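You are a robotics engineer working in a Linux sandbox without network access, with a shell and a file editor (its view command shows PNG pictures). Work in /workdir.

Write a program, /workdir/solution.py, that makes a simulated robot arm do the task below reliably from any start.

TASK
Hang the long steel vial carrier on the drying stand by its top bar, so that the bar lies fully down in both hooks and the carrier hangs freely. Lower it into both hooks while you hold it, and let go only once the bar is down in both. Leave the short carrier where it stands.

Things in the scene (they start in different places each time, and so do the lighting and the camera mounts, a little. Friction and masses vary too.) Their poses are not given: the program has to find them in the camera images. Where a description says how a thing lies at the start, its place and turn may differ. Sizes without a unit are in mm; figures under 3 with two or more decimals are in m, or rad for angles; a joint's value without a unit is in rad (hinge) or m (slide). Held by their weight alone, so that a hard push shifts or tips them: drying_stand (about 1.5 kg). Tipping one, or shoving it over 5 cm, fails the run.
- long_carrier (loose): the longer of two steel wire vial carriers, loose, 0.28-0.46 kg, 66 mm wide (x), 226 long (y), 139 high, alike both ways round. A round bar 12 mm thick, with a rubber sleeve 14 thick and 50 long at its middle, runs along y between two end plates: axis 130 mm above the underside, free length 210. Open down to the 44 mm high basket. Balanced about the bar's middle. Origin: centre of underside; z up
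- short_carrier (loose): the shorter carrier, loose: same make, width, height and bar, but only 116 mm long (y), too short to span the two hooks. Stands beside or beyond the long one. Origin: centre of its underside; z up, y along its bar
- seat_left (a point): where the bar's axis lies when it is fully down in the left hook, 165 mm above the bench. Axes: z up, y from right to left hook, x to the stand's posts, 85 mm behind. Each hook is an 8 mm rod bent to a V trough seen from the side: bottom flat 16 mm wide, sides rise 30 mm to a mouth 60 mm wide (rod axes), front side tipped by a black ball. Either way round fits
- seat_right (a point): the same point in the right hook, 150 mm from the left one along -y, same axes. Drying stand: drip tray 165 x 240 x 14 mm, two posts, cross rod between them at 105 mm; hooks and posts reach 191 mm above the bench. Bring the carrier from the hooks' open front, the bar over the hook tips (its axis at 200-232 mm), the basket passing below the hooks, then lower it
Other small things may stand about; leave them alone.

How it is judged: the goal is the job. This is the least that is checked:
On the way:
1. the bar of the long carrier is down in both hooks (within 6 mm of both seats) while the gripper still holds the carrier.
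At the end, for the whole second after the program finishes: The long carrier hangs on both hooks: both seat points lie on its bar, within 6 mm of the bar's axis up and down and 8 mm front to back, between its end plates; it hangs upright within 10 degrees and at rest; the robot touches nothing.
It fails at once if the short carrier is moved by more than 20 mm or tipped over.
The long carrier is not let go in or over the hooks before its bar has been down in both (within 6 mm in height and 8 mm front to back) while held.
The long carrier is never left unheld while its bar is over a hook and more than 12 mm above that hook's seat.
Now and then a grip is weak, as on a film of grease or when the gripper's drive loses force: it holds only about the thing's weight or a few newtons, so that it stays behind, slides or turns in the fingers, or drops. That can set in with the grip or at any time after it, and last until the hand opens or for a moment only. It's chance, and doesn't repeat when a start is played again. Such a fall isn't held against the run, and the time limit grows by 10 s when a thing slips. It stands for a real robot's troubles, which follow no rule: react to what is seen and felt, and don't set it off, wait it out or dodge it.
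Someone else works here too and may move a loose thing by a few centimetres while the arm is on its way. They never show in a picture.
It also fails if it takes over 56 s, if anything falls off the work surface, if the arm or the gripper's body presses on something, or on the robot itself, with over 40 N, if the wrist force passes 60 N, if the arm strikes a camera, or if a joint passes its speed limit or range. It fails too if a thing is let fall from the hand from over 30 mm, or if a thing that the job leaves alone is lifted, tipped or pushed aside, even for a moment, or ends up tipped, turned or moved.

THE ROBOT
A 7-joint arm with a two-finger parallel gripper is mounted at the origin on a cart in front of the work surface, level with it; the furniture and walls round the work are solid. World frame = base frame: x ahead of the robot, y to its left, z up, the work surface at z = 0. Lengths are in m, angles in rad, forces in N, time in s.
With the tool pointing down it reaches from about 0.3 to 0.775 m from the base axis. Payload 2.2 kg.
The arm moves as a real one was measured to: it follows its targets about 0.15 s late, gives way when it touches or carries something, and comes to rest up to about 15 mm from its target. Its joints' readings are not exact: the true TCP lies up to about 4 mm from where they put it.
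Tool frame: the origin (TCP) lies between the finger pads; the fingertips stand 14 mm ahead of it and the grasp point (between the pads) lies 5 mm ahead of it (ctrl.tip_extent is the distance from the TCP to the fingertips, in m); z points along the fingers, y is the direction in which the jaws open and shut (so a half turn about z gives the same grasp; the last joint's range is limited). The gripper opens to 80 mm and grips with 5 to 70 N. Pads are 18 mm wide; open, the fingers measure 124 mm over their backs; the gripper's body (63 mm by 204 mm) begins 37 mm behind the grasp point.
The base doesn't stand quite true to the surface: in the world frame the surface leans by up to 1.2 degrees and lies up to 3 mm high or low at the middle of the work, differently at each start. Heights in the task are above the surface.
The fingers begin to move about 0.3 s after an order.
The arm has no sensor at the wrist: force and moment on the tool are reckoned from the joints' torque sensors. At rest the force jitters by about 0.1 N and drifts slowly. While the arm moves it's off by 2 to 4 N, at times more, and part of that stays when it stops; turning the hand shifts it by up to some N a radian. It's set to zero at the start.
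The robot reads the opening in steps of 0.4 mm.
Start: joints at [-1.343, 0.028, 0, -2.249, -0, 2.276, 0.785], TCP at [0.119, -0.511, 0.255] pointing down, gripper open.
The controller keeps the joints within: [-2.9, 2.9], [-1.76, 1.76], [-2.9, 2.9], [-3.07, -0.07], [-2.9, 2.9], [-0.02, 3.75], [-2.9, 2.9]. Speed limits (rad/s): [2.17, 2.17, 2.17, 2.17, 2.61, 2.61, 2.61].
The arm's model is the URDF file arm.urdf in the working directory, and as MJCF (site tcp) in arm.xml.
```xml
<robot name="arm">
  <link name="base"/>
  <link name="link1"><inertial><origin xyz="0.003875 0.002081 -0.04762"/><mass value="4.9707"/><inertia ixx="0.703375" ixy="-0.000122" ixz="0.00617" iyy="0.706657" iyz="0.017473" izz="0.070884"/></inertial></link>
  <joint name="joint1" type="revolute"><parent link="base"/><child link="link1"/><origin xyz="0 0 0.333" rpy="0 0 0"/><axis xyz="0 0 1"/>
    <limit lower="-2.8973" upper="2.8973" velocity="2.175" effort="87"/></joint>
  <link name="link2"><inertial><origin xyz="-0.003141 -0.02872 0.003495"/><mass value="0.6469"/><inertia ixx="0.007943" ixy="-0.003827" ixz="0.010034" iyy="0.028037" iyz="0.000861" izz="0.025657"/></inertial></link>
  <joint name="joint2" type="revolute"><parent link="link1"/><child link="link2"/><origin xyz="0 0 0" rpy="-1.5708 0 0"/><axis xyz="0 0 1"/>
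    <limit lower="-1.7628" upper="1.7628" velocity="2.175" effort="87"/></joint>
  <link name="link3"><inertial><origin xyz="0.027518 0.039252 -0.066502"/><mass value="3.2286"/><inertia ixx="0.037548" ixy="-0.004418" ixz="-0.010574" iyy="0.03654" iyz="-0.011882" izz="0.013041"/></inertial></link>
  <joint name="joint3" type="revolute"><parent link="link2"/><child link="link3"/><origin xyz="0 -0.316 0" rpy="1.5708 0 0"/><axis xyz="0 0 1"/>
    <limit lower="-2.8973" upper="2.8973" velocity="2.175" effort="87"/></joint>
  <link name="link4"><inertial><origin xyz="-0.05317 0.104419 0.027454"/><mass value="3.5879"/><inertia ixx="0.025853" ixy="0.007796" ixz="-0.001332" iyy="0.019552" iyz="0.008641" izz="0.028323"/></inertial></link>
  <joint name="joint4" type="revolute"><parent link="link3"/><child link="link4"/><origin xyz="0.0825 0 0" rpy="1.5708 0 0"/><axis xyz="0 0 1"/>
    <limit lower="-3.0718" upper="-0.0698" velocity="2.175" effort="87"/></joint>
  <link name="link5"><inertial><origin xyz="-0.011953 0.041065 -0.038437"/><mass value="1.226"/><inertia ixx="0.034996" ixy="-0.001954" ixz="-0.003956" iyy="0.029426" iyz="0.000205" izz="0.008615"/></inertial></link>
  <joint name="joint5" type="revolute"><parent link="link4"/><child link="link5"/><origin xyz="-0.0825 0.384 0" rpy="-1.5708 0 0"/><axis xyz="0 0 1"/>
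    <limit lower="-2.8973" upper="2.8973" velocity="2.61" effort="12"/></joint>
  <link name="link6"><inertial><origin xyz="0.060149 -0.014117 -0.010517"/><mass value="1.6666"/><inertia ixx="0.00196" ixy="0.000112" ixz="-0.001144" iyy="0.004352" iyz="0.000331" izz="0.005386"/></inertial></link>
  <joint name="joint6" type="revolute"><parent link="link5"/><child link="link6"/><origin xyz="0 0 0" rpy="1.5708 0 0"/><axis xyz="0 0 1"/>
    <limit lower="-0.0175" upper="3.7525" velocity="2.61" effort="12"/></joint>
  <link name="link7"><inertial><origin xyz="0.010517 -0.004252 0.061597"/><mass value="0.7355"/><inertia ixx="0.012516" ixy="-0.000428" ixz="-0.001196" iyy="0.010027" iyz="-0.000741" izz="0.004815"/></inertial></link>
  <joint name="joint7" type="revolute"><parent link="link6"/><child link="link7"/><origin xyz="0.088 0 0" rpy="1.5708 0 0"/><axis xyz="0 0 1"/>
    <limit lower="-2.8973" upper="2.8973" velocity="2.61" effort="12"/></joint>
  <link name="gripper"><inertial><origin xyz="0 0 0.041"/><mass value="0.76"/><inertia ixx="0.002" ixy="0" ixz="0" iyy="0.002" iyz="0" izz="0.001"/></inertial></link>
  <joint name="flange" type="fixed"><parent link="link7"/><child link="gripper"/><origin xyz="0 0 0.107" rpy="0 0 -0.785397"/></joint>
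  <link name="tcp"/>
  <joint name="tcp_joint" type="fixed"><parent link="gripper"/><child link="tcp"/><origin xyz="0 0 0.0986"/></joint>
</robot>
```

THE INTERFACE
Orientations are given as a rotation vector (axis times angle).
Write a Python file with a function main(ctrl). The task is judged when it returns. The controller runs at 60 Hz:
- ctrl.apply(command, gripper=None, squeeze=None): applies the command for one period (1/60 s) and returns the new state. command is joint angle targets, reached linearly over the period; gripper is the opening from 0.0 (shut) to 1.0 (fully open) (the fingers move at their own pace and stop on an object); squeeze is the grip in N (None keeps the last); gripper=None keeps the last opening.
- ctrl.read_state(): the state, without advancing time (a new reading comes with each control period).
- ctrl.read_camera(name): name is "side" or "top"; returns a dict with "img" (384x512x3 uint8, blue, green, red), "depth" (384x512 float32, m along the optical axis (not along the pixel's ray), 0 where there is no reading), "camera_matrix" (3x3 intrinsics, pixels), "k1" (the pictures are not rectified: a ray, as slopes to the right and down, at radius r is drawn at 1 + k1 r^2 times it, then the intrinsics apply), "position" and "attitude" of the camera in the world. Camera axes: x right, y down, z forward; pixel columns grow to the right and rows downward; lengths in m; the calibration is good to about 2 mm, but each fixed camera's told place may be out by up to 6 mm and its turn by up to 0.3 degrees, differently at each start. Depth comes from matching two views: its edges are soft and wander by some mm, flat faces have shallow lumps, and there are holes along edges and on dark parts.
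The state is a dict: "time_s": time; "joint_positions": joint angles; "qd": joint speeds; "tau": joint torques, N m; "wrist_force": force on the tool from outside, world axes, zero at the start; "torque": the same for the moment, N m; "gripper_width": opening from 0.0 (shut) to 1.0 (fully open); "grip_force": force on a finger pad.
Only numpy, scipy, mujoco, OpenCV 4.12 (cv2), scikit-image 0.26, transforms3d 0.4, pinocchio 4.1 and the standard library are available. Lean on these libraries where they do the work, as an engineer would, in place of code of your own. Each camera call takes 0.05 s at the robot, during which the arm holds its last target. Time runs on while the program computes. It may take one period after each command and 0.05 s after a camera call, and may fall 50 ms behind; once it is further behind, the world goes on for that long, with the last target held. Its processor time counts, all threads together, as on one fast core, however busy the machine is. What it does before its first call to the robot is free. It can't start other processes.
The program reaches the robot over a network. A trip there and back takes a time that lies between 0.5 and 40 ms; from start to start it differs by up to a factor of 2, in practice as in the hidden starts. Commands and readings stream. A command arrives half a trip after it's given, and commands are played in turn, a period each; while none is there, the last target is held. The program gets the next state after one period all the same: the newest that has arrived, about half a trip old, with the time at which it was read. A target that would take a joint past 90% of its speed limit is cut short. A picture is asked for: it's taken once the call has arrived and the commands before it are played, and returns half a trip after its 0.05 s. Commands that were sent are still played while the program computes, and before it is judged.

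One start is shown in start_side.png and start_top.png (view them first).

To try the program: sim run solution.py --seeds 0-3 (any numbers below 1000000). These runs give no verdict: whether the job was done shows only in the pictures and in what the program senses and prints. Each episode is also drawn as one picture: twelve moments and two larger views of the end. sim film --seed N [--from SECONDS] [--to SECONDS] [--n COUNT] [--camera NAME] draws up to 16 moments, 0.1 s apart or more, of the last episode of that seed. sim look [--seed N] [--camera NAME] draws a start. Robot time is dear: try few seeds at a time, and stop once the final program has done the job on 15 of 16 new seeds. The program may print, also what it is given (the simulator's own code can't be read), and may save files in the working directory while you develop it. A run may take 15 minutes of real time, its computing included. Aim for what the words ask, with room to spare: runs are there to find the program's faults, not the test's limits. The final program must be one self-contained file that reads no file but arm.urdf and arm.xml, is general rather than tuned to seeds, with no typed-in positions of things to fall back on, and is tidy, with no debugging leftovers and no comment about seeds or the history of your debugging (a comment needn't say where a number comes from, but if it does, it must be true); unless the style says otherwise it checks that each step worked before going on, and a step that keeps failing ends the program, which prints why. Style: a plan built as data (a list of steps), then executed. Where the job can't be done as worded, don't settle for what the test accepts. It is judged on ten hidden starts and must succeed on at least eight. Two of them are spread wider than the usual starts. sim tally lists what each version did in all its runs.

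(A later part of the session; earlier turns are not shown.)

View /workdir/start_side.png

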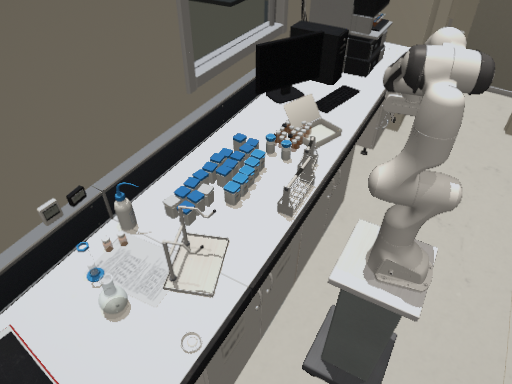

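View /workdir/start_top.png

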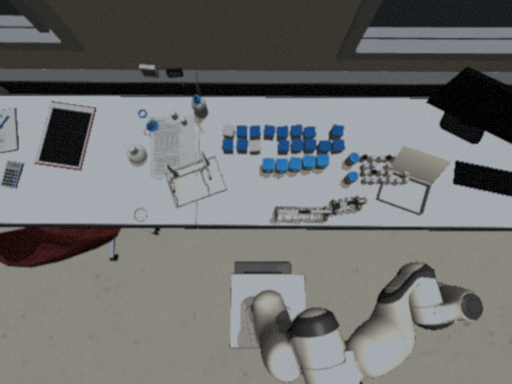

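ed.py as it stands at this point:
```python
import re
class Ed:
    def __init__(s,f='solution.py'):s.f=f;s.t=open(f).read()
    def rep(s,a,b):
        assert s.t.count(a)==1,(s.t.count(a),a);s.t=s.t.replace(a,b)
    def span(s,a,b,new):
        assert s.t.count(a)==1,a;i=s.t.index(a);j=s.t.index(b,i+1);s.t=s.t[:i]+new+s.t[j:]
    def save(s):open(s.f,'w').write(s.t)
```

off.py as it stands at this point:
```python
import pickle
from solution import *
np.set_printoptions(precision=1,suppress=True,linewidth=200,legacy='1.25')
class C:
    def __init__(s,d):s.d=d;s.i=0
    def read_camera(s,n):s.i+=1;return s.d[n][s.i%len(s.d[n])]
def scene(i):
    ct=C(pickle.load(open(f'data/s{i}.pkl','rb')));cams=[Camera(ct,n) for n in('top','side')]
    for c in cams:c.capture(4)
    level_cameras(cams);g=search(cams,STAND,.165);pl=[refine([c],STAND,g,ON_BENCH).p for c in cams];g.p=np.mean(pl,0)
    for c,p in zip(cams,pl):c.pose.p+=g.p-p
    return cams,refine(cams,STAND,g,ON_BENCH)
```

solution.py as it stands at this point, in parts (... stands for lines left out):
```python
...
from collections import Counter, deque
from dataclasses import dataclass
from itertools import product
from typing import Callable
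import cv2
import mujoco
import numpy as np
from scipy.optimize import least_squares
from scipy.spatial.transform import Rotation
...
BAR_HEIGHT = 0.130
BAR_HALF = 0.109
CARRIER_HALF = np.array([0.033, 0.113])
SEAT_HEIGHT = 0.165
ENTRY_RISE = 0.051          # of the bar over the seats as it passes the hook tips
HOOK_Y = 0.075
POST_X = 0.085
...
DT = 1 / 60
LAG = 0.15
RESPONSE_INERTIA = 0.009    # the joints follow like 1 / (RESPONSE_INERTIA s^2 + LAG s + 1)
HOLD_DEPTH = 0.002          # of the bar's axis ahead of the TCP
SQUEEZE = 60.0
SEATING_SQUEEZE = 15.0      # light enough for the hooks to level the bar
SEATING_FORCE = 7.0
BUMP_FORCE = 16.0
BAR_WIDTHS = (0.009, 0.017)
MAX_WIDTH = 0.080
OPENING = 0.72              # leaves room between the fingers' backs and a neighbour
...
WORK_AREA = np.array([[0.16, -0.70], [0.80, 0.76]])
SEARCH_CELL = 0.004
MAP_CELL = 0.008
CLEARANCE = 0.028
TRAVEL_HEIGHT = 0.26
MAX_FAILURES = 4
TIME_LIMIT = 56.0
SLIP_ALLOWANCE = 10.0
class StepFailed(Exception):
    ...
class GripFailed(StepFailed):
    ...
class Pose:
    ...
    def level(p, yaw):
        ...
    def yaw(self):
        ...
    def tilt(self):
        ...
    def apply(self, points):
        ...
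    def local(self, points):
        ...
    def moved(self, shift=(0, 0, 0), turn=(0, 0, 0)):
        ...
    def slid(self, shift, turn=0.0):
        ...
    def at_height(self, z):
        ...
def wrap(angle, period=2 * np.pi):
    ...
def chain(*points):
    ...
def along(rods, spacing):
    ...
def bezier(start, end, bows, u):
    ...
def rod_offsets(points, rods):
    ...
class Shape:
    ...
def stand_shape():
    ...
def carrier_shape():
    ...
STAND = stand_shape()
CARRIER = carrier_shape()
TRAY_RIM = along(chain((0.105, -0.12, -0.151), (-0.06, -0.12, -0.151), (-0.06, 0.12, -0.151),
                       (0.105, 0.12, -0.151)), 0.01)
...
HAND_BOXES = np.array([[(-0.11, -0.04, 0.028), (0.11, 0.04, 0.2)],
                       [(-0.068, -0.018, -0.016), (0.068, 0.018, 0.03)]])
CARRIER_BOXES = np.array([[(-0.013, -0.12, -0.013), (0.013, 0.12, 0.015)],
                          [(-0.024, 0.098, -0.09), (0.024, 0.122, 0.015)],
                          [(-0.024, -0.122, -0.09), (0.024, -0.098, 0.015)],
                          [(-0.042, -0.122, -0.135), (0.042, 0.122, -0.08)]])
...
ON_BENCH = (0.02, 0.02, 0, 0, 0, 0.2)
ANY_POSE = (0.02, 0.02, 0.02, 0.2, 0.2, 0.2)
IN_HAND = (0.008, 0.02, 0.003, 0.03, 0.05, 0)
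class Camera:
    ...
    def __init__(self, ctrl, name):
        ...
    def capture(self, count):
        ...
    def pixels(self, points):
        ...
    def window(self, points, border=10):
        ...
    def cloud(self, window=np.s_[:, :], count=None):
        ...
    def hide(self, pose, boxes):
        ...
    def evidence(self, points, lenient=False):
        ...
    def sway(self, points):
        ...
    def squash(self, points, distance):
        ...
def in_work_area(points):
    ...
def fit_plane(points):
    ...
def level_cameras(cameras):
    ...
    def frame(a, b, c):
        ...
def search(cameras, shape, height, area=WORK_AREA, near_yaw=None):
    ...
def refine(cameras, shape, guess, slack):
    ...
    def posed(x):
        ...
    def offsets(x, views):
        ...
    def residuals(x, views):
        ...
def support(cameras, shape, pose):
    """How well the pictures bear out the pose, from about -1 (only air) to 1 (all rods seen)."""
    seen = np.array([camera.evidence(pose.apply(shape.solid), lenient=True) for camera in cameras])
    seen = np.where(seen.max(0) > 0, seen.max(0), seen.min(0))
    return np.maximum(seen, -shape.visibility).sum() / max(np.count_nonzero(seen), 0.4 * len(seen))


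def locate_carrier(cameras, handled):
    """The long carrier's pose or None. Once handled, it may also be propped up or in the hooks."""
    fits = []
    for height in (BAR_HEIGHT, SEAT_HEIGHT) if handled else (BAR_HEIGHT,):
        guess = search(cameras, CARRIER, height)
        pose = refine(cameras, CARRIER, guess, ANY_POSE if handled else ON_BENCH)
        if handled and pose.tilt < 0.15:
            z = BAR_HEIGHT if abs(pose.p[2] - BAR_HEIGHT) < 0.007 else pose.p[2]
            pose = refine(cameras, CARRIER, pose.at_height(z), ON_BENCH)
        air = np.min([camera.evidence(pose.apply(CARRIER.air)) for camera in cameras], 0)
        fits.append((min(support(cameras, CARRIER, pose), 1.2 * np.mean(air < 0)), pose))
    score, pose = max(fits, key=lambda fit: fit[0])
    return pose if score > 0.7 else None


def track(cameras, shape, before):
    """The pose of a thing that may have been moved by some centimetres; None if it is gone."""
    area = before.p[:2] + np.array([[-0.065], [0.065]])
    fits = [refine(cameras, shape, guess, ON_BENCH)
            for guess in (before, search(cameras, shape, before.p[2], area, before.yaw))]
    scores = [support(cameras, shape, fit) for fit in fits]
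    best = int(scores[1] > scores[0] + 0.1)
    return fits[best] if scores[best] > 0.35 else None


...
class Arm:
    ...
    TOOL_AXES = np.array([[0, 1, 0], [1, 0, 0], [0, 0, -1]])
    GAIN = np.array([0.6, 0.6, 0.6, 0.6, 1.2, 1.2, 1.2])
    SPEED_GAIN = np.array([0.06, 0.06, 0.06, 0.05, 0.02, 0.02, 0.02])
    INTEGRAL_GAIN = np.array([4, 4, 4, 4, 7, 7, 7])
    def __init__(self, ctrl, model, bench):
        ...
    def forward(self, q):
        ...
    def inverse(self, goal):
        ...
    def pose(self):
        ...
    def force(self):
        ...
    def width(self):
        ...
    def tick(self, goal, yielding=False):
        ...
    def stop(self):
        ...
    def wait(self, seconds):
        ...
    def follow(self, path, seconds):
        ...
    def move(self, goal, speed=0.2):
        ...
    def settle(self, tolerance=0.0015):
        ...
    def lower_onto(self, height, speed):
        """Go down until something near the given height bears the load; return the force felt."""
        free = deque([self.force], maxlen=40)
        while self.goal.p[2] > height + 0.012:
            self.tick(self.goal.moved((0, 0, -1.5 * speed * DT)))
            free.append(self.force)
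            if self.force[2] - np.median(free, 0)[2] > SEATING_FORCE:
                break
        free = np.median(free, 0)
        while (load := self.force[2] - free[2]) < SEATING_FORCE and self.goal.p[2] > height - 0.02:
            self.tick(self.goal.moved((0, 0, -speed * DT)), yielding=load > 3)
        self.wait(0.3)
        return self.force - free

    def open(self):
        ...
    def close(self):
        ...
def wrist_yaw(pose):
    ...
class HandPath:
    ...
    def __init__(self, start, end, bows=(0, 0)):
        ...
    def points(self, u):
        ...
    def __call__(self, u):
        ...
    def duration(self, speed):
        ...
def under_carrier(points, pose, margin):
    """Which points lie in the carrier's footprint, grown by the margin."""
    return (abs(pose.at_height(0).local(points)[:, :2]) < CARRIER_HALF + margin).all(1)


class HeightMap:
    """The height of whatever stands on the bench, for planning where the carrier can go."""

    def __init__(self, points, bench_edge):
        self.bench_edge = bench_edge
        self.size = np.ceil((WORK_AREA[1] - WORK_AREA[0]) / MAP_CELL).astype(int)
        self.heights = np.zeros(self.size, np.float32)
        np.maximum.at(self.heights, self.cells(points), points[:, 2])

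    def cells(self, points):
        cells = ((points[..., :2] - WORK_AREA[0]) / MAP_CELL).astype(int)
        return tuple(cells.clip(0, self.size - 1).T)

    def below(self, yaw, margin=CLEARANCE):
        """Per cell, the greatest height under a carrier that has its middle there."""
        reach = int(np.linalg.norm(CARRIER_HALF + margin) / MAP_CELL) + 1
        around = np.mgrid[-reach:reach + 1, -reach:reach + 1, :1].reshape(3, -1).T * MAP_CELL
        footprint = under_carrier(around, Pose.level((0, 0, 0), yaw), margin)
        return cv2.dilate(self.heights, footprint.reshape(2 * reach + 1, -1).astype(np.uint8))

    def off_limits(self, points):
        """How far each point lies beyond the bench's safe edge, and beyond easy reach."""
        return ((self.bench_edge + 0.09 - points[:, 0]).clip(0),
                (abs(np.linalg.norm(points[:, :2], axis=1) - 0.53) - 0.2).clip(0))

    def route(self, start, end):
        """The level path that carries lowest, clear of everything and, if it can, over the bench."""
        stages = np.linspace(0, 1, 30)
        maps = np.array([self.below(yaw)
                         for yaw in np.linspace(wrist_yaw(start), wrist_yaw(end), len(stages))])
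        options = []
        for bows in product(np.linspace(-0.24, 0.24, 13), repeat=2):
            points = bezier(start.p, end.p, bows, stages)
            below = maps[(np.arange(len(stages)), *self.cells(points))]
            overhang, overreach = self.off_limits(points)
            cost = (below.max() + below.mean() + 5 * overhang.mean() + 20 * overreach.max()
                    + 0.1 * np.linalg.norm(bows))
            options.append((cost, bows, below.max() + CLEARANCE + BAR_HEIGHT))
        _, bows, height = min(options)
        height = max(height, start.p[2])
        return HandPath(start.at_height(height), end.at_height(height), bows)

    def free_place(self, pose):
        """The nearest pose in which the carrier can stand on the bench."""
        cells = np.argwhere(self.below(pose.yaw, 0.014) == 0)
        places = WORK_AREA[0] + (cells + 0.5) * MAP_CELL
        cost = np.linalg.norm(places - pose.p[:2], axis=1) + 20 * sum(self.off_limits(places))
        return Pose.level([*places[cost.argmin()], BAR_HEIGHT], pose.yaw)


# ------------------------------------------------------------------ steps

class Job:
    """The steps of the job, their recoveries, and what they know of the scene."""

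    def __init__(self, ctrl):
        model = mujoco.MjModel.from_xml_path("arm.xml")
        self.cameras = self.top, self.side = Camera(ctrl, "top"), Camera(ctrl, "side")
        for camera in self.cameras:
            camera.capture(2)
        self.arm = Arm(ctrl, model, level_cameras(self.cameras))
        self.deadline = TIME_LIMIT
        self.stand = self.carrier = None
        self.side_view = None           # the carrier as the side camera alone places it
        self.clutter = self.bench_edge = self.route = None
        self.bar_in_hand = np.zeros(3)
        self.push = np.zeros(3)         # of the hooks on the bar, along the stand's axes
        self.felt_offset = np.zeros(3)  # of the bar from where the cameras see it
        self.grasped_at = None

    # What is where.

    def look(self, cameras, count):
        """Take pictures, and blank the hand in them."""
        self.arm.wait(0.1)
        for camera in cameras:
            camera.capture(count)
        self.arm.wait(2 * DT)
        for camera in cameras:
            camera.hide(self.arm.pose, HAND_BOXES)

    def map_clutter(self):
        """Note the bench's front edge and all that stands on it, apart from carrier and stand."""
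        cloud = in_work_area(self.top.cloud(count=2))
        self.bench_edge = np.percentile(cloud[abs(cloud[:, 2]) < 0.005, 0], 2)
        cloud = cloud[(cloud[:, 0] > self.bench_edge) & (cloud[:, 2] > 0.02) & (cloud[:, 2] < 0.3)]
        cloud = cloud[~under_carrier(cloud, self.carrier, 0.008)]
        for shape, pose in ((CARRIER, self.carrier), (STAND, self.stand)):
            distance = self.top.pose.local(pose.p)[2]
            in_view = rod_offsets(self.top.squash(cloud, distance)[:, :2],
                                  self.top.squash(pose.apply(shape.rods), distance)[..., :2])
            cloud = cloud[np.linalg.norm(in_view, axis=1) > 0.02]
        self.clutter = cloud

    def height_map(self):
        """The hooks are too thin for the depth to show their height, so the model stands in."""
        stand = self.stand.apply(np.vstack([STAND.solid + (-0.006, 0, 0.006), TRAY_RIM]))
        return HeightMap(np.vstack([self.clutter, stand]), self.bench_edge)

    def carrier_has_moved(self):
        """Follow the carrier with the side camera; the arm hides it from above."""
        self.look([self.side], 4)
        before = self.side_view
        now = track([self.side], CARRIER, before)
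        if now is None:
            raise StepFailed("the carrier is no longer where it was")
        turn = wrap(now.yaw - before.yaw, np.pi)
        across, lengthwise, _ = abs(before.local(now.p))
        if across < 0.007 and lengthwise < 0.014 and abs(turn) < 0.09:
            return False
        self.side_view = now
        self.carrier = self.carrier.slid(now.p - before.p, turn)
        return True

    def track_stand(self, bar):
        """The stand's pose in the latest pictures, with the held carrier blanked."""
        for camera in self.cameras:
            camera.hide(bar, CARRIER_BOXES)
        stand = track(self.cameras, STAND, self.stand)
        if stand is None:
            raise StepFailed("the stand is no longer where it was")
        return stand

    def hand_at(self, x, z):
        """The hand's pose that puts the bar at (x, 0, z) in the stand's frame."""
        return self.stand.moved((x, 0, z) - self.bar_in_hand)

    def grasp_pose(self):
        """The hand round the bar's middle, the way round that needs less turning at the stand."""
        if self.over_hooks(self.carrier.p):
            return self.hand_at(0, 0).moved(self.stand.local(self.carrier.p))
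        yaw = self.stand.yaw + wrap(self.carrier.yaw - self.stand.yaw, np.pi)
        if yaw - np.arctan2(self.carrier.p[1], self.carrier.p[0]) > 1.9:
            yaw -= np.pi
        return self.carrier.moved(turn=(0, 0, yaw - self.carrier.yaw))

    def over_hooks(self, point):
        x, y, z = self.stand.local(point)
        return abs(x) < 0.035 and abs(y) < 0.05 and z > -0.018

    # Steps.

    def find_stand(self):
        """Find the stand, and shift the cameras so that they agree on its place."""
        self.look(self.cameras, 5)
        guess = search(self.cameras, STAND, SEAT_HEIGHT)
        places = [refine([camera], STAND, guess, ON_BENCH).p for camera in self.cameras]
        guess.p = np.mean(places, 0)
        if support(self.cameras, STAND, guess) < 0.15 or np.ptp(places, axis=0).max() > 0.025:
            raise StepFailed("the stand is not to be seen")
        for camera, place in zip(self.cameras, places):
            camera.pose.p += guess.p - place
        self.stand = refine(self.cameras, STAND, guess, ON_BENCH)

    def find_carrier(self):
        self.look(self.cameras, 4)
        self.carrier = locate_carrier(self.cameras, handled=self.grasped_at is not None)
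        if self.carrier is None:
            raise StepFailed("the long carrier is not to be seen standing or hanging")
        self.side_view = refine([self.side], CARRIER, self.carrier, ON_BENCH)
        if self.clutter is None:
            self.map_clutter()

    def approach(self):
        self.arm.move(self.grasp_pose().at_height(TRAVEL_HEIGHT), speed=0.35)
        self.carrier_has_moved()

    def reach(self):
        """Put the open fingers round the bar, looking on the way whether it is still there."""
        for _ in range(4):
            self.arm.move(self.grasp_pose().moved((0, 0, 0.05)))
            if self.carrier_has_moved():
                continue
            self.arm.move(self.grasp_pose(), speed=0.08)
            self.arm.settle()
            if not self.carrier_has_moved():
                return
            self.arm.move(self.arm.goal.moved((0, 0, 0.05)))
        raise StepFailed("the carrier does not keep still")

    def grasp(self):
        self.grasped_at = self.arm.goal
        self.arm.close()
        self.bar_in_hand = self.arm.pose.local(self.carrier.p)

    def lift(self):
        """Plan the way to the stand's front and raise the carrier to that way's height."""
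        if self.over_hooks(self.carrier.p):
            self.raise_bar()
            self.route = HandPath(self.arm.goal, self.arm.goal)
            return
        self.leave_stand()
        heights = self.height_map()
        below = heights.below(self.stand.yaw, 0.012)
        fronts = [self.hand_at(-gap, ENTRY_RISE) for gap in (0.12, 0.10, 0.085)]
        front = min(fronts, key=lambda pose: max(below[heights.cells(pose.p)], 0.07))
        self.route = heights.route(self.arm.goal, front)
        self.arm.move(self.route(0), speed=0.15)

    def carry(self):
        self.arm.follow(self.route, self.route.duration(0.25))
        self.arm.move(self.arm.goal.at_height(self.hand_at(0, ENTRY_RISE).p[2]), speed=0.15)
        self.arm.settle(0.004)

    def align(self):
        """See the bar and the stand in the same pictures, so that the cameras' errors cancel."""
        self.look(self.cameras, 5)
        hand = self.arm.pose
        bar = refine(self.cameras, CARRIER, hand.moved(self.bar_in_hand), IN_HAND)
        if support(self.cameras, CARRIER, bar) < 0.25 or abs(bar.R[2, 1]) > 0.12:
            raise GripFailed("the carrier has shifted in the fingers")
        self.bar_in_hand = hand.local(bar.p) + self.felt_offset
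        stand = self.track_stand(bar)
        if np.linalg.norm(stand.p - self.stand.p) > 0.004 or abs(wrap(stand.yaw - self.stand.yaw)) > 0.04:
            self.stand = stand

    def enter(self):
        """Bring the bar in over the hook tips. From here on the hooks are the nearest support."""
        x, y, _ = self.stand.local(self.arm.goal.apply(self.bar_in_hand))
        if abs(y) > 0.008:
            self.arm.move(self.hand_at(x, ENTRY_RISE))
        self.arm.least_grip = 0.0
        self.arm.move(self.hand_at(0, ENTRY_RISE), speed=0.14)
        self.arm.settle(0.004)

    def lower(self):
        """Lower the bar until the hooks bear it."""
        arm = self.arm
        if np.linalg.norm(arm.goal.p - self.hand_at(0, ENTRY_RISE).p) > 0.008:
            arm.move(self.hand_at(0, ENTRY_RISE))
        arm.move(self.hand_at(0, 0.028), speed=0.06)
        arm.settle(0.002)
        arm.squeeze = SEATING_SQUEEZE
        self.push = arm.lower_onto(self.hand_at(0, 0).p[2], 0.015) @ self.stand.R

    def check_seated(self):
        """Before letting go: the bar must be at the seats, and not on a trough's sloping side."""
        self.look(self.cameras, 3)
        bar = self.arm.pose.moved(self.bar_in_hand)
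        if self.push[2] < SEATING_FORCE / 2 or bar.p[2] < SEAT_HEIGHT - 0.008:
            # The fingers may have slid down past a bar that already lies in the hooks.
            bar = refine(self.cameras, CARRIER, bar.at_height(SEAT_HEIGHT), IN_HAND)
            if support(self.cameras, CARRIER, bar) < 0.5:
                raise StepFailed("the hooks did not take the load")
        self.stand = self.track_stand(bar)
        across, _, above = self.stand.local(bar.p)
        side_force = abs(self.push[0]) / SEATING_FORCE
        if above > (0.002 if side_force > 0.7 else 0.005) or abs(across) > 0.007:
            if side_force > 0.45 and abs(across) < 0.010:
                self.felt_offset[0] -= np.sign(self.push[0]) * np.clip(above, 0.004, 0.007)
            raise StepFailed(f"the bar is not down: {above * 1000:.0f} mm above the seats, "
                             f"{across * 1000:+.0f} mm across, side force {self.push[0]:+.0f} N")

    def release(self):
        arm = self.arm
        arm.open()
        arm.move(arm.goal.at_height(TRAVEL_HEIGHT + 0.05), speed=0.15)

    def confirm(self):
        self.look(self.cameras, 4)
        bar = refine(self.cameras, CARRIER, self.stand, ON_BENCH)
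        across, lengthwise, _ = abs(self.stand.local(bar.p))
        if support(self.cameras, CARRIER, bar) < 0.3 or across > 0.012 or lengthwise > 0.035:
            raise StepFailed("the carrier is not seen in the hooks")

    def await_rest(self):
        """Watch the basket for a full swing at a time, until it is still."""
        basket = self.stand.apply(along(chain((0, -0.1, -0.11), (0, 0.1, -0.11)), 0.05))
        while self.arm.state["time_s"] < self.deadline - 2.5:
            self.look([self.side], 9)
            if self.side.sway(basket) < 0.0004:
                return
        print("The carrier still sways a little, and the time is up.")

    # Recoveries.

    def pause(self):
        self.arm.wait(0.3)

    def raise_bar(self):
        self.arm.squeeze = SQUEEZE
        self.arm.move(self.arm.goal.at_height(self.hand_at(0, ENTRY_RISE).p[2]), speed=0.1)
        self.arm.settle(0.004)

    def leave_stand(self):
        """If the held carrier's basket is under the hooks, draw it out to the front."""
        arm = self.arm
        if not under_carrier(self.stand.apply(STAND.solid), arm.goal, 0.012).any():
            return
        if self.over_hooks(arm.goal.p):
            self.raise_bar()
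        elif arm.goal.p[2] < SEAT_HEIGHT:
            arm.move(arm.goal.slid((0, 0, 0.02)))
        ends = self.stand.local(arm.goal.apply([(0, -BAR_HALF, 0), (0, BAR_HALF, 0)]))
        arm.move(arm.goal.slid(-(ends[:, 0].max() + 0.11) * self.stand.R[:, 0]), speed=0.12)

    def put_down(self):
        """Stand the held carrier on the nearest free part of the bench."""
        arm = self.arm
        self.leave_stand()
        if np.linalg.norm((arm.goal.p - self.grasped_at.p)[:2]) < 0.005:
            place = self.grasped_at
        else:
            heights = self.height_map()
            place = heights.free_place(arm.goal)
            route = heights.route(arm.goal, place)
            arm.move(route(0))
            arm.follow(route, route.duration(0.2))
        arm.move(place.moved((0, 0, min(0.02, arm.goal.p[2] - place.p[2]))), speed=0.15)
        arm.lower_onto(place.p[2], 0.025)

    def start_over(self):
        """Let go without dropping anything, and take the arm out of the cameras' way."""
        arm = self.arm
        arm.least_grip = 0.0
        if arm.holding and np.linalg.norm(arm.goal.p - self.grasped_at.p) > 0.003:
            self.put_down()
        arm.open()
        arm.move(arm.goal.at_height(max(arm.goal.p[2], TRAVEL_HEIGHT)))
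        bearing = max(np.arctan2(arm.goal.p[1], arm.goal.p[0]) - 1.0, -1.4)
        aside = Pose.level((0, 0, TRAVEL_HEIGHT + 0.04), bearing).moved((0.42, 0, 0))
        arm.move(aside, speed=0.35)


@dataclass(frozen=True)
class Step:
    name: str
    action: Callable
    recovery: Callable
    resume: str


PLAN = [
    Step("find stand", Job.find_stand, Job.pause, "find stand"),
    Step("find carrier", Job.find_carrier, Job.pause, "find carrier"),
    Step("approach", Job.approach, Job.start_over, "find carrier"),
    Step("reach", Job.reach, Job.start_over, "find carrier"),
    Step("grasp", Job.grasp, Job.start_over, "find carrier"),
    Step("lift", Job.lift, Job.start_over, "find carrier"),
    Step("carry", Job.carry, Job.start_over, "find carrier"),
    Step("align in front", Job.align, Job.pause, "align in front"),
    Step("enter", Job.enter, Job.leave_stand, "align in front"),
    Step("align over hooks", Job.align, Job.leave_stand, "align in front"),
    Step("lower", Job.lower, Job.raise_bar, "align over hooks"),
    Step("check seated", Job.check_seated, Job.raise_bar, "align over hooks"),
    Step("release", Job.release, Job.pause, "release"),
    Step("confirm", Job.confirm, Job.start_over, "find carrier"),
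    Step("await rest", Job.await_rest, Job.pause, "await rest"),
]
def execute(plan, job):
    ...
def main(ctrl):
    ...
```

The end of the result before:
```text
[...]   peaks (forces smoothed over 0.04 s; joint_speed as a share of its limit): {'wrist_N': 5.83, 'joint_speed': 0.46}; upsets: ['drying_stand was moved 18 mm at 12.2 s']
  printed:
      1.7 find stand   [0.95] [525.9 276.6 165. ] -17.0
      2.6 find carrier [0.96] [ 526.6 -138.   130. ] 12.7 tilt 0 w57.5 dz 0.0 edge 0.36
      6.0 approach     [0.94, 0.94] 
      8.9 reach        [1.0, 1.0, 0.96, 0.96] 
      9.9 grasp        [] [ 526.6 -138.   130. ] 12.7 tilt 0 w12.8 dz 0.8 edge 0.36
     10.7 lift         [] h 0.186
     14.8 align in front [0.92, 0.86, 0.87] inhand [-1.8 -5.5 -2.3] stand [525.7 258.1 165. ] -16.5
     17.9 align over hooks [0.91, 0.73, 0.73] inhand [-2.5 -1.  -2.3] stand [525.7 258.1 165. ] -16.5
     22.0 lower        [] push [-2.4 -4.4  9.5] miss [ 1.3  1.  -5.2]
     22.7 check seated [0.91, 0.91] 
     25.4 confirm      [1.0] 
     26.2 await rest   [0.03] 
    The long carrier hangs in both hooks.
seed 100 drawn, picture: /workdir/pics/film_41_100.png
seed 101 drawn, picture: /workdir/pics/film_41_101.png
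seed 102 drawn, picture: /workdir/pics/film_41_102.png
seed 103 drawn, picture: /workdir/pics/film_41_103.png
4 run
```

```bash
cd /workdir; python3 - <<'E'
from ed import Ed
e=Ed()
e.span("def locate_carrier","def track(",'''def locate_carrier(cameras, stand, handled):
    """The long carrier's pose or None. Once handled, it may also be propped up or in the hooks."""
    on_bench = search(cameras, CARRIER, BAR_HEIGHT)
    for pose in (stand, on_bench) if handled else (on_bench,):
        if support(cameras, CARRIER, pose) < 0.3:
            continue
        if handled:
            for _ in range(3):
                pose = refine(cameras, CARRIER, pose, ANY_POSE)
        if pose.tilt < 0.2:
            z = BAR_HEIGHT if pose.p[2] < BAR_HEIGHT + 0.008 else pose.p[2]
            pose = refine(cameras, CARRIER, pose.at_height(z), ON_BENCH)
        air = np.min([camera.evidence(pose.apply(CARRIER.air)) for camera in cameras], 0)
        if support(cameras, CARRIER, pose) > 0.7 and np.mean(air < 0) > 0.6 and pose.tilt < 0.6:
            return pose
    return None


''')
e.rep("locate_carrier(self.cameras, handled","locate_carrier(self.cameras, self.stand, handled")
e.span("    def carrier_has_moved","    def track_stand",'''    def sight_carrier(self):
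        """The carrier's pose in the side camera; the arm hides it from above."""
        self.look([self.side], 4)
        pose = track([self.side], CARRIER, self.side_view)
        if pose is None:
            raise StepFailed("the carrier is no longer where it was")
        return pose

    def follow_carrier(self):
        """Whether someone has moved the carrier; if so, its pose is updated."""
        before, now = self.side_view, self.sight_carrier()
        turn = wrap(now.yaw - before.yaw, np.pi)
        across, lengthwise, _ = abs(before.local(now.p))
        if across < 0.008 and lengthwise < 0.015 and abs(turn) < 0.14:
            return False
        self.side_view = now
        self.carrier = self.carrier.slid(now.p - before.p, turn)
        return True

''')
e.rep("        self.carrier_has_moved()\n","        self.follow_carrier()\n")
e.span("        for _ in range(4):\n            self.arm.move(self.grasp","        raise StepFailed(\"the carrier does not",'''        doubted = False
        for _ in range(4):
            self.arm.move(self.grasp_pose().moved((0, 0, 0.05)))
            if self.follow_carrier():
                continue
            self.arm.move(self.grasp_pose(), speed=0.08)
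            self.arm.settle()
            # Down here the hand hides much of the bar, so a doubt is settled from higher up.
            if doubted or (abs(self.side_view.local(self.sight_carrier().p)[:2]) < (0.011, 0.02)).all():
                return
            doubted = True
            self.arm.move(self.arm.goal.moved((0, 0, 0.05)))
''')
e.rep("        self.bar_in_hand = self.arm.pose.local(self.carrier.p)\n","        self.bar_in_hand = self.arm.pose.local(self.carrier.p)\n        self.grasp_height = self.bar_in_hand[2]\n")
e.rep("        self.grasped_at = None\n","        self.grasped_at = None\n        self.grasp_height = 0.0         # of the bar in the hand; from there it can only slide down\n")
e.rep("hand.local(bar.p) + self.felt_offset\n","hand.local(bar.p) + self.felt_offset\n        self.bar_in_hand[2] = min(self.bar_in_hand[2], self.grasp_height)\n")
e.rep("(0.002 if side_force > 0.7 else 0.005)","(0.002 if side_force > 0.55 else 0.0045)")
e.rep("height - 0.02:","height - 0.023:")
e.save()
from off import *
for i in range(16):
    cams,S=scene(i);p=locate_carrier(cams,S,0);q=locate_carrier(cams,S,1)
    print(i,(q.p-p.p)*1e3,round(np.degrees(q.tilt)),end='; ')
exec(open('t3.py').read().split('for s in(')[0])
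for s in('L7','L8',16,9,13,11,6):
    d=load(s);S=Pose(*d['stand']);q=locate_carrier(cams(d,'find carrier',4),S,1);print(s,q and (S.local(q.p)*1e3,np.degrees(q.tilt)))
E
```

```bash
cd /workdir; sed -n '/^class Arm/,$p' solution.py; awk 'length>100' solution.py | wc -l; wc -l solution.py
```

```text
0 [-0.2  0.6  0. ] 0; 1 [-0. -0.  0.] 0; 2 [-0. -0.  0.] 0; 3 [ 0. -0.  0.] 0; 4 [-0. -0.  0.] 0; 5 [0. 0. 0.] 0; 6 [-0. -0.  0.] 0; 7 [ 0. -0.  0.] 0; 8 [-0.  -0.1  0. ] 0; 9 [-0. -0.  0.] 0; 10 [-0. -0.  0.] 0; 11 [-0.  -0.1  0. ] 0; 12 [-0. -0.  0.] 0; 13 [0.1 0.2 0. ] 0; 14 [-0. -0.  0.] 0; 15 [0. 0. 0.] 0; L7 None
L8 None
16 (array([-0.3, -0.4, -2.7]), 0.0)
9 (array([-3.4, -8.5, -0.2]), 0.0)
13 (array([-105.2,  133.1,  -35. ]), 0.0)
11 (array([ 107.6, -247.3,  -35. ]), 0.0)
6 (array([  13.2, -282.4,  -35. ]), 0.0)
```

```text
class Arm:
    """Guarded motion of the hand frame, whose origin is where a held bar's middle lies."""

    TOOL_AXES = np.array([[0, 1, 0], [1, 0, 0], [0, 0, -1]])
    GAIN = np.array([0.6, 0.6, 0.6, 0.6, 1.2, 1.2, 1.2])
    SPEED_GAIN = np.array([0.06, 0.06, 0.06, 0.05, 0.02, 0.02, 0.02])
    INTEGRAL_GAIN = np.array([4, 4, 4, 4, 7, 7, 7])

    def __init__(self, ctrl, model, bench):
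        self.ctrl, self.model, self.bench = ctrl, model, bench
        self.data = mujoco.MjData(model)
        self.state = ctrl.read_state()
        self.forces = deque([self.state["wrist_force"]], maxlen=6)
        self.grip_forces = deque([0.0], maxlen=8)
        self.force_trend = self.force
        self.opening, self.squeeze = OPENING, SQUEEZE
        self.holding = False
        self.least_grip = 0.0
        self.stop()

    def forward(self, q):
        self.data.qpos[:] = q
        mujoco.mj_kinematics(self.model, self.data)
        site = self.data.site("tcp")
        R = self.bench.R.T @ site.xmat.reshape(3, 3) @ self.TOOL_AXES
        return Pose(self.bench.local(site.xpos) - HOLD_DEPTH * R[:, 2], R)

    def inverse(self, goal):
        """One Newton step from the last joint target, with the elbow kept up (joint 3 at 0)."""
        now = self.forward(self.q)
        jacobian = np.zeros((7, 7))
        jacobian[6, 2] = 1
        mujoco.mj_comPos(self.model, self.data)
        mujoco.mj_jacSite(self.model, self.data, jacobian[:3], jacobian[3:6],
                          self.model.site("tcp").id)
        turn = Rotation.from_matrix(goal.R @ now.R.T).as_rotvec()
        error = np.r_[self.bench.R @ (goal.p - now.p), self.bench.R @ turn, -self.q[2]]
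        q = self.q + np.linalg.solve(jacobian, error)
        low, high = self.model.jnt_range.T
        if (q < low + 0.04).any() or (q > high - 0.04).any() or abs(q - self.q).max() > 2.2 * DT:
            raise StepFailed("the arm cannot reach there")
        return q

    @property
    def pose(self):
        return self.forward(self.state["joint_positions"])

    @property
    def force(self):
        return np.mean(self.forces, 0)

    @property
    def width(self):
        return self.state["gripper_width"] * MAX_WIDTH

    def tick(self, goal, yielding=False):
        """One control period. Feedback cancels friction and sag, unless the arm is to yield."""
        self.q, self.goal = self.inverse(goal), goal
        error = self.q_expected - self.state["joint_positions"]
        speed_error = self.qd_expected - self.state["qd"]
        self.qd_expected += (self.q - self.q_expected - LAG * self.qd_expected) * DT / RESPONSE_INERTIA
        self.q_expected += self.qd_expected * DT
        if not yielding:
            slowness = 1 / (1 + (self.qd_expected / 0.2) ** 2)
            self.integral += self.INTEGRAL_GAIN * DT * slowness * error.clip(-0.012, 0.012)
            self.integral = self.integral.clip(-0.07, 0.07)
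            feedback = self.GAIN * error + self.SPEED_GAIN * speed_error
            self.trim = self.integral + feedback.clip(-0.025, 0.025)
        self.state = self.ctrl.apply(self.q + self.trim, self.opening, self.squeeze)
        self.forces.append(self.state["wrist_force"])
        self.grip_forces.append(self.state["grip_force"])
        self.force_trend += (self.force - self.force_trend) * DT / 1.5
        if np.linalg.norm(self.force - self.force_trend) > BUMP_FORCE:
            self.stop()
            raise StepFailed("the hand bumped into something")
        if self.holding and self.width < BAR_WIDTHS[0]:
            self.holding = False
            raise GripFailed("the bar slipped out of the fingers")
        if self.holding and max(self.grip_forces) < self.least_grip:
            self.least_grip = 0.0
            raise GripFailed("the grip has gone weak")

    def stop(self):
        """Take the target back to where the arm is."""
        self.q = np.array(self.state["joint_positions"])
        self.q_expected, self.qd_expected = self.q.copy(), np.zeros(7)
        self.integral, self.trim = np.zeros(7), np.zeros(7)
        self.goal = self.pose
        self.force_trend = (self.force + self.force_trend) / 2

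    def wait(self, seconds):
        for _ in range(round(seconds / DT)):
            self.tick(self.goal, yielding=True)

    def follow(self, path, seconds):
        """Run through path(0..1) with a smooth start and stop."""
        for u in np.linspace(0, 1, round(seconds / DT) + 1)[1:]:
            self.tick(path(0.5 - 0.5 * np.cos(np.pi * u)))

    def move(self, goal, speed=0.2):
        path = HandPath(self.goal, goal)
        self.follow(path, path.duration(speed))

    def settle(self, tolerance=0.0015):
        """Let the feedback bring the hand to its goal."""
        good = 0
        for _ in range(round(1.2 / DT)):
            self.tick(self.goal)
            pose = self.pose
            miss = np.linalg.norm(pose.p - self.goal.p)
            good = good + 1 if max(miss, 0.15 * abs(wrap(pose.yaw - self.goal.yaw))) < tolerance else 0
            if good >= 6:
                return
        if miss > 0.008:
            raise StepFailed(f"the hand stopped {miss * 1000:.0f} mm from its goal")

    def lower_onto(self, height, speed):
        """Go down until something near the given height bears the load; return the force felt."""
        free = deque([self.force], maxlen=40)
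        while self.goal.p[2] > height + 0.012:
            self.tick(self.goal.moved((0, 0, -1.5 * speed * DT)))
            free.append(self.force)
            if self.force[2] - np.median(free, 0)[2] > SEATING_FORCE:
                break
        free = np.median(free, 0)
        while (load := self.force[2] - free[2]) < SEATING_FORCE and self.goal.p[2] > height - 0.023:
            self.tick(self.goal.moved((0, 0, -speed * DT)), yielding=load > 3)
        self.wait(0.3)
        return self.force - free

    def open(self):
        self.holding, self.opening = False, OPENING
        for _ in range(round(2 / DT)):
            self.wait(DT)
            if self.state["gripper_width"] > OPENING - 0.1:
                return
        raise StepFailed("the fingers did not open")

    def close(self):
        self.opening, self.squeeze = 0.0, SQUEEZE
        for _ in range(round(1.5 / DT)):
            self.wait(DT)
            if self.width < BAR_WIDTHS[1] and self.state["grip_force"] > 0.8 * SQUEEZE:
                break
        self.wait(0.15)
        if not BAR_WIDTHS[0] < self.width < BAR_WIDTHS[1]:
            raise StepFailed(f"the fingers closed to {self.width * 1000:.0f} mm, not on the bar")
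        self.holding, self.least_grip = True, 0.4 * SQUEEZE
        self.wait(DT)


def wrist_yaw(pose):
    """The hand's yaw on the branch that the last joint can reach."""
    middle = np.arctan2(pose.p[1], pose.p[0]) - np.pi / 4
    return middle + wrap(pose.yaw - middle)


class HandPath:
    """From one hand pose to another: straight, or a Bezier curve bowed along the bench's x."""

    def __init__(self, start, end, bows=(0, 0)):
        self.ends, self.bows = (start.p, end.p), bows
        self.yaws = np.array([wrist_yaw(start), wrist_yaw(end)])
        self.leans = np.array([Rotation.from_matrix(pose.at_height(0).R.T @ pose.R).as_rotvec()
                               for pose in (start, end)])

    def points(self, u):
        return bezier(*self.ends, self.bows, u)

    def __call__(self, u):
        mix = np.array([1 - u, u])
        return Pose.level(self.points(u), mix @ self.yaws).moved(turn=mix @ self.leans)

    def duration(self, speed):
        length = np.linalg.norm(np.diff(self.points(np.linspace(0, 1, 12)), axis=0), axis=1).sum()
        turn = np.ptp(self.yaws) + 2 * np.linalg.norm(self.leans[1] - self.leans[0])
        return 0.3 + max(length / speed, 2.2 * np.sqrt(length), turn / 1.2)


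# ------------------------------------------------------------------ route

def under_carrier(points, pose, margin):
    """Which points lie in the carrier's footprint, grown by the margin."""
    return (abs(pose.at_height(0).local(points)[:, :2]) < CARRIER_HALF + margin).all(1)


class HeightMap:
    """The height of whatever stands on the bench, for planning where the carrier can go."""

    def __init__(self, points, bench_edge):
        self.bench_edge = bench_edge
        self.size = np.ceil((WORK_AREA[1] - WORK_AREA[0]) / MAP_CELL).astype(int)
        self.heights = np.zeros(self.size, np.float32)
        np.maximum.at(self.heights, self.cells(points), points[:, 2])

    def cells(self, points):
        cells = ((points[..., :2] - WORK_AREA[0]) / MAP_CELL).astype(int)
        return tuple(cells.clip(0, self.size - 1).T)

    def below(self, yaw, margin=CLEARANCE):
        """Per cell, the greatest height under a carrier that has its middle there."""
        reach = int(np.linalg.norm(CARRIER_HALF + margin) / MAP_CELL) + 1
        around = np.mgrid[-reach:reach + 1, -reach:reach + 1, :1].reshape(3, -1).T * MAP_CELL
        footprint = under_carrier(around, Pose.level((0, 0, 0), yaw), margin)
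        return cv2.dilate(self.heights, footprint.reshape(2 * reach + 1, -1).astype(np.uint8))

    def off_limits(self, points):
        """How far each point lies beyond the bench's safe edge, and beyond easy reach."""
        return ((self.bench_edge + 0.09 - points[:, 0]).clip(0),
                (abs(np.linalg.norm(points[:, :2], axis=1) - 0.53) - 0.2).clip(0))

    def route(self, start, end):
        """The level path that carries lowest, clear of everything and, if it can, over the bench."""
        stages = np.linspace(0, 1, 30)
        maps = np.array([self.below(yaw)
                         for yaw in np.linspace(wrist_yaw(start), wrist_yaw(end), len(stages))])
        options = []
        for bows in product(np.linspace(-0.24, 0.24, 13), repeat=2):
            points = bezier(start.p, end.p, bows, stages)
            below = maps[(np.arange(len(stages)), *self.cells(points))]
            overhang, overreach = self.off_limits(points)
            cost = (below.max() + below.mean() + 5 * overhang.mean() + 20 * overreach.max()
                    + 0.1 * np.linalg.norm(bows))
            options.append((cost, bows, below.max() + CLEARANCE + BAR_HEIGHT))
        _, bows, height = min(options)
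        height = max(height, start.p[2])
        return HandPath(start.at_height(height), end.at_height(height), bows)

    def free_place(self, pose):
        """The nearest pose in which the carrier can stand on the bench."""
        cells = np.argwhere(self.below(pose.yaw, 0.014) == 0)
        places = WORK_AREA[0] + (cells + 0.5) * MAP_CELL
        cost = np.linalg.norm(places - pose.p[:2], axis=1) + 20 * sum(self.off_limits(places))
        return Pose.level([*places[cost.argmin()], BAR_HEIGHT], pose.yaw)


# ------------------------------------------------------------------ steps

class Job:
    """The steps of the job, their recoveries, and what they know of the scene."""

    def __init__(self, ctrl):
        model = mujoco.MjModel.from_xml_path("arm.xml")
        self.cameras = self.top, self.side = Camera(ctrl, "top"), Camera(ctrl, "side")
        for camera in self.cameras:
            camera.capture(2)
        self.arm = Arm(ctrl, model, level_cameras(self.cameras))
        self.deadline = TIME_LIMIT
        self.stand = self.carrier = None
        self.side_view = None           # the carrier as the side camera alone places it
        self.clutter = self.bench_edge = self.route = None
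        self.bar_in_hand = np.zeros(3)
        self.push = np.zeros(3)         # of the hooks on the bar, along the stand's axes
        self.felt_offset = np.zeros(3)  # of the bar from where the cameras see it
        self.grasped_at = None
        self.grasp_height = 0.0         # of the bar in the hand; from there it can only slide down

    # What is where.

    def look(self, cameras, count):
        """Take pictures, and blank the hand in them."""
        self.arm.wait(0.1)
        for camera in cameras:
            camera.capture(count)
        self.arm.wait(2 * DT)
        for camera in cameras:
            camera.hide(self.arm.pose, HAND_BOXES)

    def map_clutter(self):
        """Note the bench's front edge and all that stands on it, apart from carrier and stand."""
        cloud = in_work_area(self.top.cloud(count=2))
        self.bench_edge = np.percentile(cloud[abs(cloud[:, 2]) < 0.005, 0], 2)
        cloud = cloud[(cloud[:, 0] > self.bench_edge) & (cloud[:, 2] > 0.02) & (cloud[:, 2] < 0.3)]
        cloud = cloud[~under_carrier(cloud, self.carrier, 0.008)]
        for shape, pose in ((CARRIER, self.carrier), (STAND, self.stand)):
            distance = self.top.pose.local(pose.p)[2]
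            in_view = rod_offsets(self.top.squash(cloud, distance)[:, :2],
                                  self.top.squash(pose.apply(shape.rods), distance)[..., :2])
            cloud = cloud[np.linalg.norm(in_view, axis=1) > 0.02]
        self.clutter = cloud

    def height_map(self):
        """The hooks are too thin for the depth to show their height, so the model stands in."""
        stand = self.stand.apply(np.vstack([STAND.solid + (-0.006, 0, 0.006), TRAY_RIM]))
        return HeightMap(np.vstack([self.clutter, stand]), self.bench_edge)

    def sight_carrier(self):
        """The carrier's pose in the side camera; the arm hides it from above."""
        self.look([self.side], 4)
        pose = track([self.side], CARRIER, self.side_view)
        if pose is None:
            raise StepFailed("the carrier is no longer where it was")
        return pose

    def follow_carrier(self):
        """Whether someone has moved the carrier; if so, its pose is updated."""
        before, now = self.side_view, self.sight_carrier()
        turn = wrap(now.yaw - before.yaw, np.pi)
        across, lengthwise, _ = abs(before.local(now.p))
        if across < 0.008 and lengthwise < 0.015 and abs(turn) < 0.14:
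            return False
        self.side_view = now
        self.carrier = self.carrier.slid(now.p - before.p, turn)
        return True

    def track_stand(self, bar):
        """The stand's pose in the latest pictures, with the held carrier blanked."""
        for camera in self.cameras:
            camera.hide(bar, CARRIER_BOXES)
        stand = track(self.cameras, STAND, self.stand)
        if stand is None:
            raise StepFailed("the stand is no longer where it was")
        return stand

    def hand_at(self, x, z):
        """The hand's pose that puts the bar at (x, 0, z) in the stand's frame."""
        return self.stand.moved((x, 0, z) - self.bar_in_hand)

    def grasp_pose(self):
        """The hand round the bar's middle, the way round that needs less turning at the stand."""
        if self.over_hooks(self.carrier.p):
            return self.hand_at(0, 0).moved(self.stand.local(self.carrier.p))
        yaw = self.stand.yaw + wrap(self.carrier.yaw - self.stand.yaw, np.pi)
        if yaw - np.arctan2(self.carrier.p[1], self.carrier.p[0]) > 1.9:
            yaw -= np.pi
        return self.carrier.moved(turn=(0, 0, yaw - self.carrier.yaw))

    def over_hooks(self, point):
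        x, y, z = self.stand.local(point)
        return abs(x) < 0.035 and abs(y) < 0.05 and z > -0.018

    # Steps.

    def find_stand(self):
        """Find the stand, and shift the cameras so that they agree on its place."""
        self.look(self.cameras, 5)
        guess = search(self.cameras, STAND, SEAT_HEIGHT)
        places = [refine([camera], STAND, guess, ON_BENCH).p for camera in self.cameras]
        guess.p = np.mean(places, 0)
        if support(self.cameras, STAND, guess) < 0.15 or np.ptp(places, axis=0).max() > 0.025:
            raise StepFailed("the stand is not to be seen")
        for camera, place in zip(self.cameras, places):
            camera.pose.p += guess.p - place
        self.stand = refine(self.cameras, STAND, guess, ON_BENCH)

    def find_carrier(self):
        self.look(self.cameras, 4)
        self.carrier = locate_carrier(self.cameras, self.stand, handled=self.grasped_at is not None)
        if self.carrier is None:
            raise StepFailed("the long carrier is not to be seen standing or hanging")
        self.side_view = refine([self.side], CARRIER, self.carrier, ON_BENCH)
        if self.clutter is None:
            self.map_clutter()

    def approach(self):
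        self.arm.move(self.grasp_pose().at_height(TRAVEL_HEIGHT), speed=0.35)
        self.follow_carrier()

    def reach(self):
        """Put the open fingers round the bar, looking on the way whether it is still there."""
        doubted = False
        for _ in range(4):
            self.arm.move(self.grasp_pose().moved((0, 0, 0.05)))
            if self.follow_carrier():
                continue
            self.arm.move(self.grasp_pose(), speed=0.08)
            self.arm.settle()
            # Down here the hand hides much of the bar, so a doubt is settled from higher up.
            if doubted or (abs(self.side_view.local(self.sight_carrier().p)[:2]) < (0.011, 0.02)).all():
                return
            doubted = True
            self.arm.move(self.arm.goal.moved((0, 0, 0.05)))
        raise StepFailed("the carrier does not keep still")

    def grasp(self):
        self.grasped_at = self.arm.goal
        self.arm.close()
        self.bar_in_hand = self.arm.pose.local(self.carrier.p)
        self.grasp_height = self.bar_in_hand[2]

    def lift(self):
        """Plan the way to the stand's front and raise the carrier to that way's height."""
        if self.over_hooks(self.carrier.p):
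            self.raise_bar()
            self.route = HandPath(self.arm.goal, self.arm.goal)
            return
        self.leave_stand()
        heights = self.height_map()
        below = heights.below(self.stand.yaw, 0.012)
        fronts = [self.hand_at(-gap, ENTRY_RISE) for gap in (0.12, 0.10, 0.085)]
        front = min(fronts, key=lambda pose: max(below[heights.cells(pose.p)], 0.07))
        self.route = heights.route(self.arm.goal, front)
        self.arm.move(self.route(0), speed=0.15)

    def carry(self):
        self.arm.follow(self.route, self.route.duration(0.25))
        self.arm.move(self.arm.goal.at_height(self.hand_at(0, ENTRY_RISE).p[2]), speed=0.15)
        self.arm.settle(0.004)

    def align(self):
        """See the bar and the stand in the same pictures, so that the cameras' errors cancel."""
        self.look(self.cameras, 5)
        hand = self.arm.pose
        bar = refine(self.cameras, CARRIER, hand.moved(self.bar_in_hand), IN_HAND)
        if support(self.cameras, CARRIER, bar) < 0.25 or abs(bar.R[2, 1]) > 0.12:
            raise GripFailed("the carrier has shifted in the fingers")
        self.bar_in_hand = hand.local(bar.p) + self.felt_offset
        self.bar_in_hand[2] = min(self.bar_in_hand[2], self.grasp_height)
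        stand = self.track_stand(bar)
        if np.linalg.norm(stand.p - self.stand.p) > 0.004 or abs(wrap(stand.yaw - self.stand.yaw)) > 0.04:
            self.stand = stand

    def enter(self):
        """Bring the bar in over the hook tips. From here on the hooks are the nearest support."""
        x, y, _ = self.stand.local(self.arm.goal.apply(self.bar_in_hand))
        if abs(y) > 0.008:
            self.arm.move(self.hand_at(x, ENTRY_RISE))
        self.arm.least_grip = 0.0
        self.arm.move(self.hand_at(0, ENTRY_RISE), speed=0.14)
        self.arm.settle(0.004)

    def lower(self):
        """Lower the bar until the hooks bear it."""
        arm = self.arm
        if np.linalg.norm(arm.goal.p - self.hand_at(0, ENTRY_RISE).p) > 0.008:
            arm.move(self.hand_at(0, ENTRY_RISE))
        arm.move(self.hand_at(0, 0.028), speed=0.06)
        arm.settle(0.002)
        arm.squeeze = SEATING_SQUEEZE
        self.push = arm.lower_onto(self.hand_at(0, 0).p[2], 0.015) @ self.stand.R

    def check_seated(self):
        """Before letting go: the bar must be at the seats, and not on a trough's sloping side."""
        self.look(self.cameras, 3)
        bar = self.arm.pose.moved(self.bar_in_hand)
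        if self.push[2] < SEATING_FORCE / 2 or bar.p[2] < SEAT_HEIGHT - 0.008:
            # The fingers may have slid down past a bar that already lies in the hooks.
            bar = refine(self.cameras, CARRIER, bar.at_height(SEAT_HEIGHT), IN_HAND)
            if support(self.cameras, CARRIER, bar) < 0.5:
                raise StepFailed("the hooks did not take the load")
        self.stand = self.track_stand(bar)
        across, _, above = self.stand.local(bar.p)
        side_force = abs(self.push[0]) / SEATING_FORCE
        if above > (0.002 if side_force > 0.55 else 0.0045) or abs(across) > 0.007:
            if side_force > 0.45 and abs(across) < 0.010:
                self.felt_offset[0] -= np.sign(self.push[0]) * np.clip(above, 0.004, 0.007)
            raise StepFailed(f"the bar is not down: {above * 1000:.0f} mm above the seats, "
                             f"{across * 1000:+.0f} mm across, side force {self.push[0]:+.0f} N")

    def release(self):
        arm = self.arm
        arm.open()
        arm.move(arm.goal.at_height(TRAVEL_HEIGHT + 0.05), speed=0.15)

    def confirm(self):
        self.look(self.cameras, 4)
        bar = refine(self.cameras, CARRIER, self.stand, ON_BENCH)
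        across, lengthwise, _ = abs(self.stand.local(bar.p))
        if support(self.cameras, CARRIER, bar) < 0.3 or across > 0.012 or lengthwise > 0.035:
            raise StepFailed("the carrier is not seen in the hooks")

    def await_rest(self):
        """Watch the basket for a full swing at a time, until it is still."""
        basket = self.stand.apply(along(chain((0, -0.1, -0.11), (0, 0.1, -0.11)), 0.05))
        while self.arm.state["time_s"] < self.deadline - 2.5:
            self.look([self.side], 9)
            if self.side.sway(basket) < 0.0004:
                return
        print("The carrier still sways a little, and the time is up.")

    # Recoveries.

    def pause(self):
        self.arm.wait(0.3)

    def raise_bar(self):
        self.arm.squeeze = SQUEEZE
        self.arm.move(self.arm.goal.at_height(self.hand_at(0, ENTRY_RISE).p[2]), speed=0.1)
        self.arm.settle(0.004)

    def leave_stand(self):
        """If the held carrier's basket is under the hooks, draw it out to the front."""
        arm = self.arm
        if not under_carrier(self.stand.apply(STAND.solid), arm.goal, 0.012).any():
            return
        if self.over_hooks(arm.goal.p):
            self.raise_bar()
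        elif arm.goal.p[2] < SEAT_HEIGHT:
            arm.move(arm.goal.slid((0, 0, 0.02)))
        ends = self.stand.local(arm.goal.apply([(0, -BAR_HALF, 0), (0, BAR_HALF, 0)]))
        arm.move(arm.goal.slid(-(ends[:, 0].max() + 0.11) * self.stand.R[:, 0]), speed=0.12)

    def put_down(self):
        """Stand the held carrier on the nearest free part of the bench."""
        arm = self.arm
        self.leave_stand()
        if np.linalg.norm((arm.goal.p - self.grasped_at.p)[:2]) < 0.005:
            place = self.grasped_at
        else:
            heights = self.height_map()
            place = heights.free_place(arm.goal)
            route = heights.route(arm.goal, place)
            arm.move(route(0))
            arm.follow(route, route.duration(0.2))
        arm.move(place.moved((0, 0, min(0.02, arm.goal.p[2] - place.p[2]))), speed=0.15)
        arm.lower_onto(place.p[2], 0.025)

    def start_over(self):
        """Let go without dropping anything, and take the arm out of the cameras' way."""
        arm = self.arm
        arm.least_grip = 0.0
        if arm.holding and np.linalg.norm(arm.goal.p - self.grasped_at.p) > 0.003:
            self.put_down()
        arm.open()
        arm.move(arm.goal.at_height(max(arm.goal.p[2], TRAVEL_HEIGHT)))
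        bearing = max(np.arctan2(arm.goal.p[1], arm.goal.p[0]) - 1.0, -1.4)
        aside = Pose.level((0, 0, TRAVEL_HEIGHT + 0.04), bearing).moved((0.42, 0, 0))
        arm.move(aside, speed=0.35)


@dataclass(frozen=True)
class Step:
    name: str
    action: Callable
    recovery: Callable
    resume: str


PLAN = [
    Step("find stand", Job.find_stand, Job.pause, "find stand"),
    Step("find carrier", Job.find_carrier, Job.pause, "find carrier"),
    Step("approach", Job.approach, Job.start_over, "find carrier"),
    Step("reach", Job.reach, Job.start_over, "find carrier"),
    Step("grasp", Job.grasp, Job.start_over, "find carrier"),
    Step("lift", Job.lift, Job.start_over, "find carrier"),
    Step("carry", Job.carry, Job.start_over, "find carrier"),
    Step("align in front", Job.align, Job.pause, "align in front"),
    Step("enter", Job.enter, Job.leave_stand, "align in front"),
    Step("align over hooks", Job.align, Job.leave_stand, "align in front"),
    Step("lower", Job.lower, Job.raise_bar, "align over hooks"),
    Step("check seated", Job.check_seated, Job.raise_bar, "align over hooks"),
    Step("release", Job.release, Job.pause, "release"),
    Step("confirm", Job.confirm, Job.start_over, "find carrier"),
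    Step("await rest", Job.await_rest, Job.pause, "await rest"),
]


def execute(plan, job):
    """Run the steps in turn. A failed grip, in whichever step, starts the job over."""
    names = [step.name for step in plan]
    failures = Counter()
    index, recovery = 0, None
    while index < len(plan):
        step = plan[index]
        try:
            if recovery:
                recovery(job)
                recovery = None
            step.action(job)
            index += 1
        except StepFailed as failure:
            print(f"{step.name}: {failure}")
            failures[step.name] += 1
            if failures[step.name] >= MAX_FAILURES:
                print(f"Giving up: step '{step.name}' keeps failing.")
                return
            if isinstance(failure, GripFailed):
                job.deadline = TIME_LIMIT + SLIP_ALLOWANCE
                recovery, index = Job.start_over, names.index("find carrier")
            elif not recovery:
                recovery, index = step.recovery, names.index(step.resume)
    print("The long carrier hangs in both hooks.")


def main(ctrl):
    execute(PLAN, Job(ctrl))
8
964 solution.py
```

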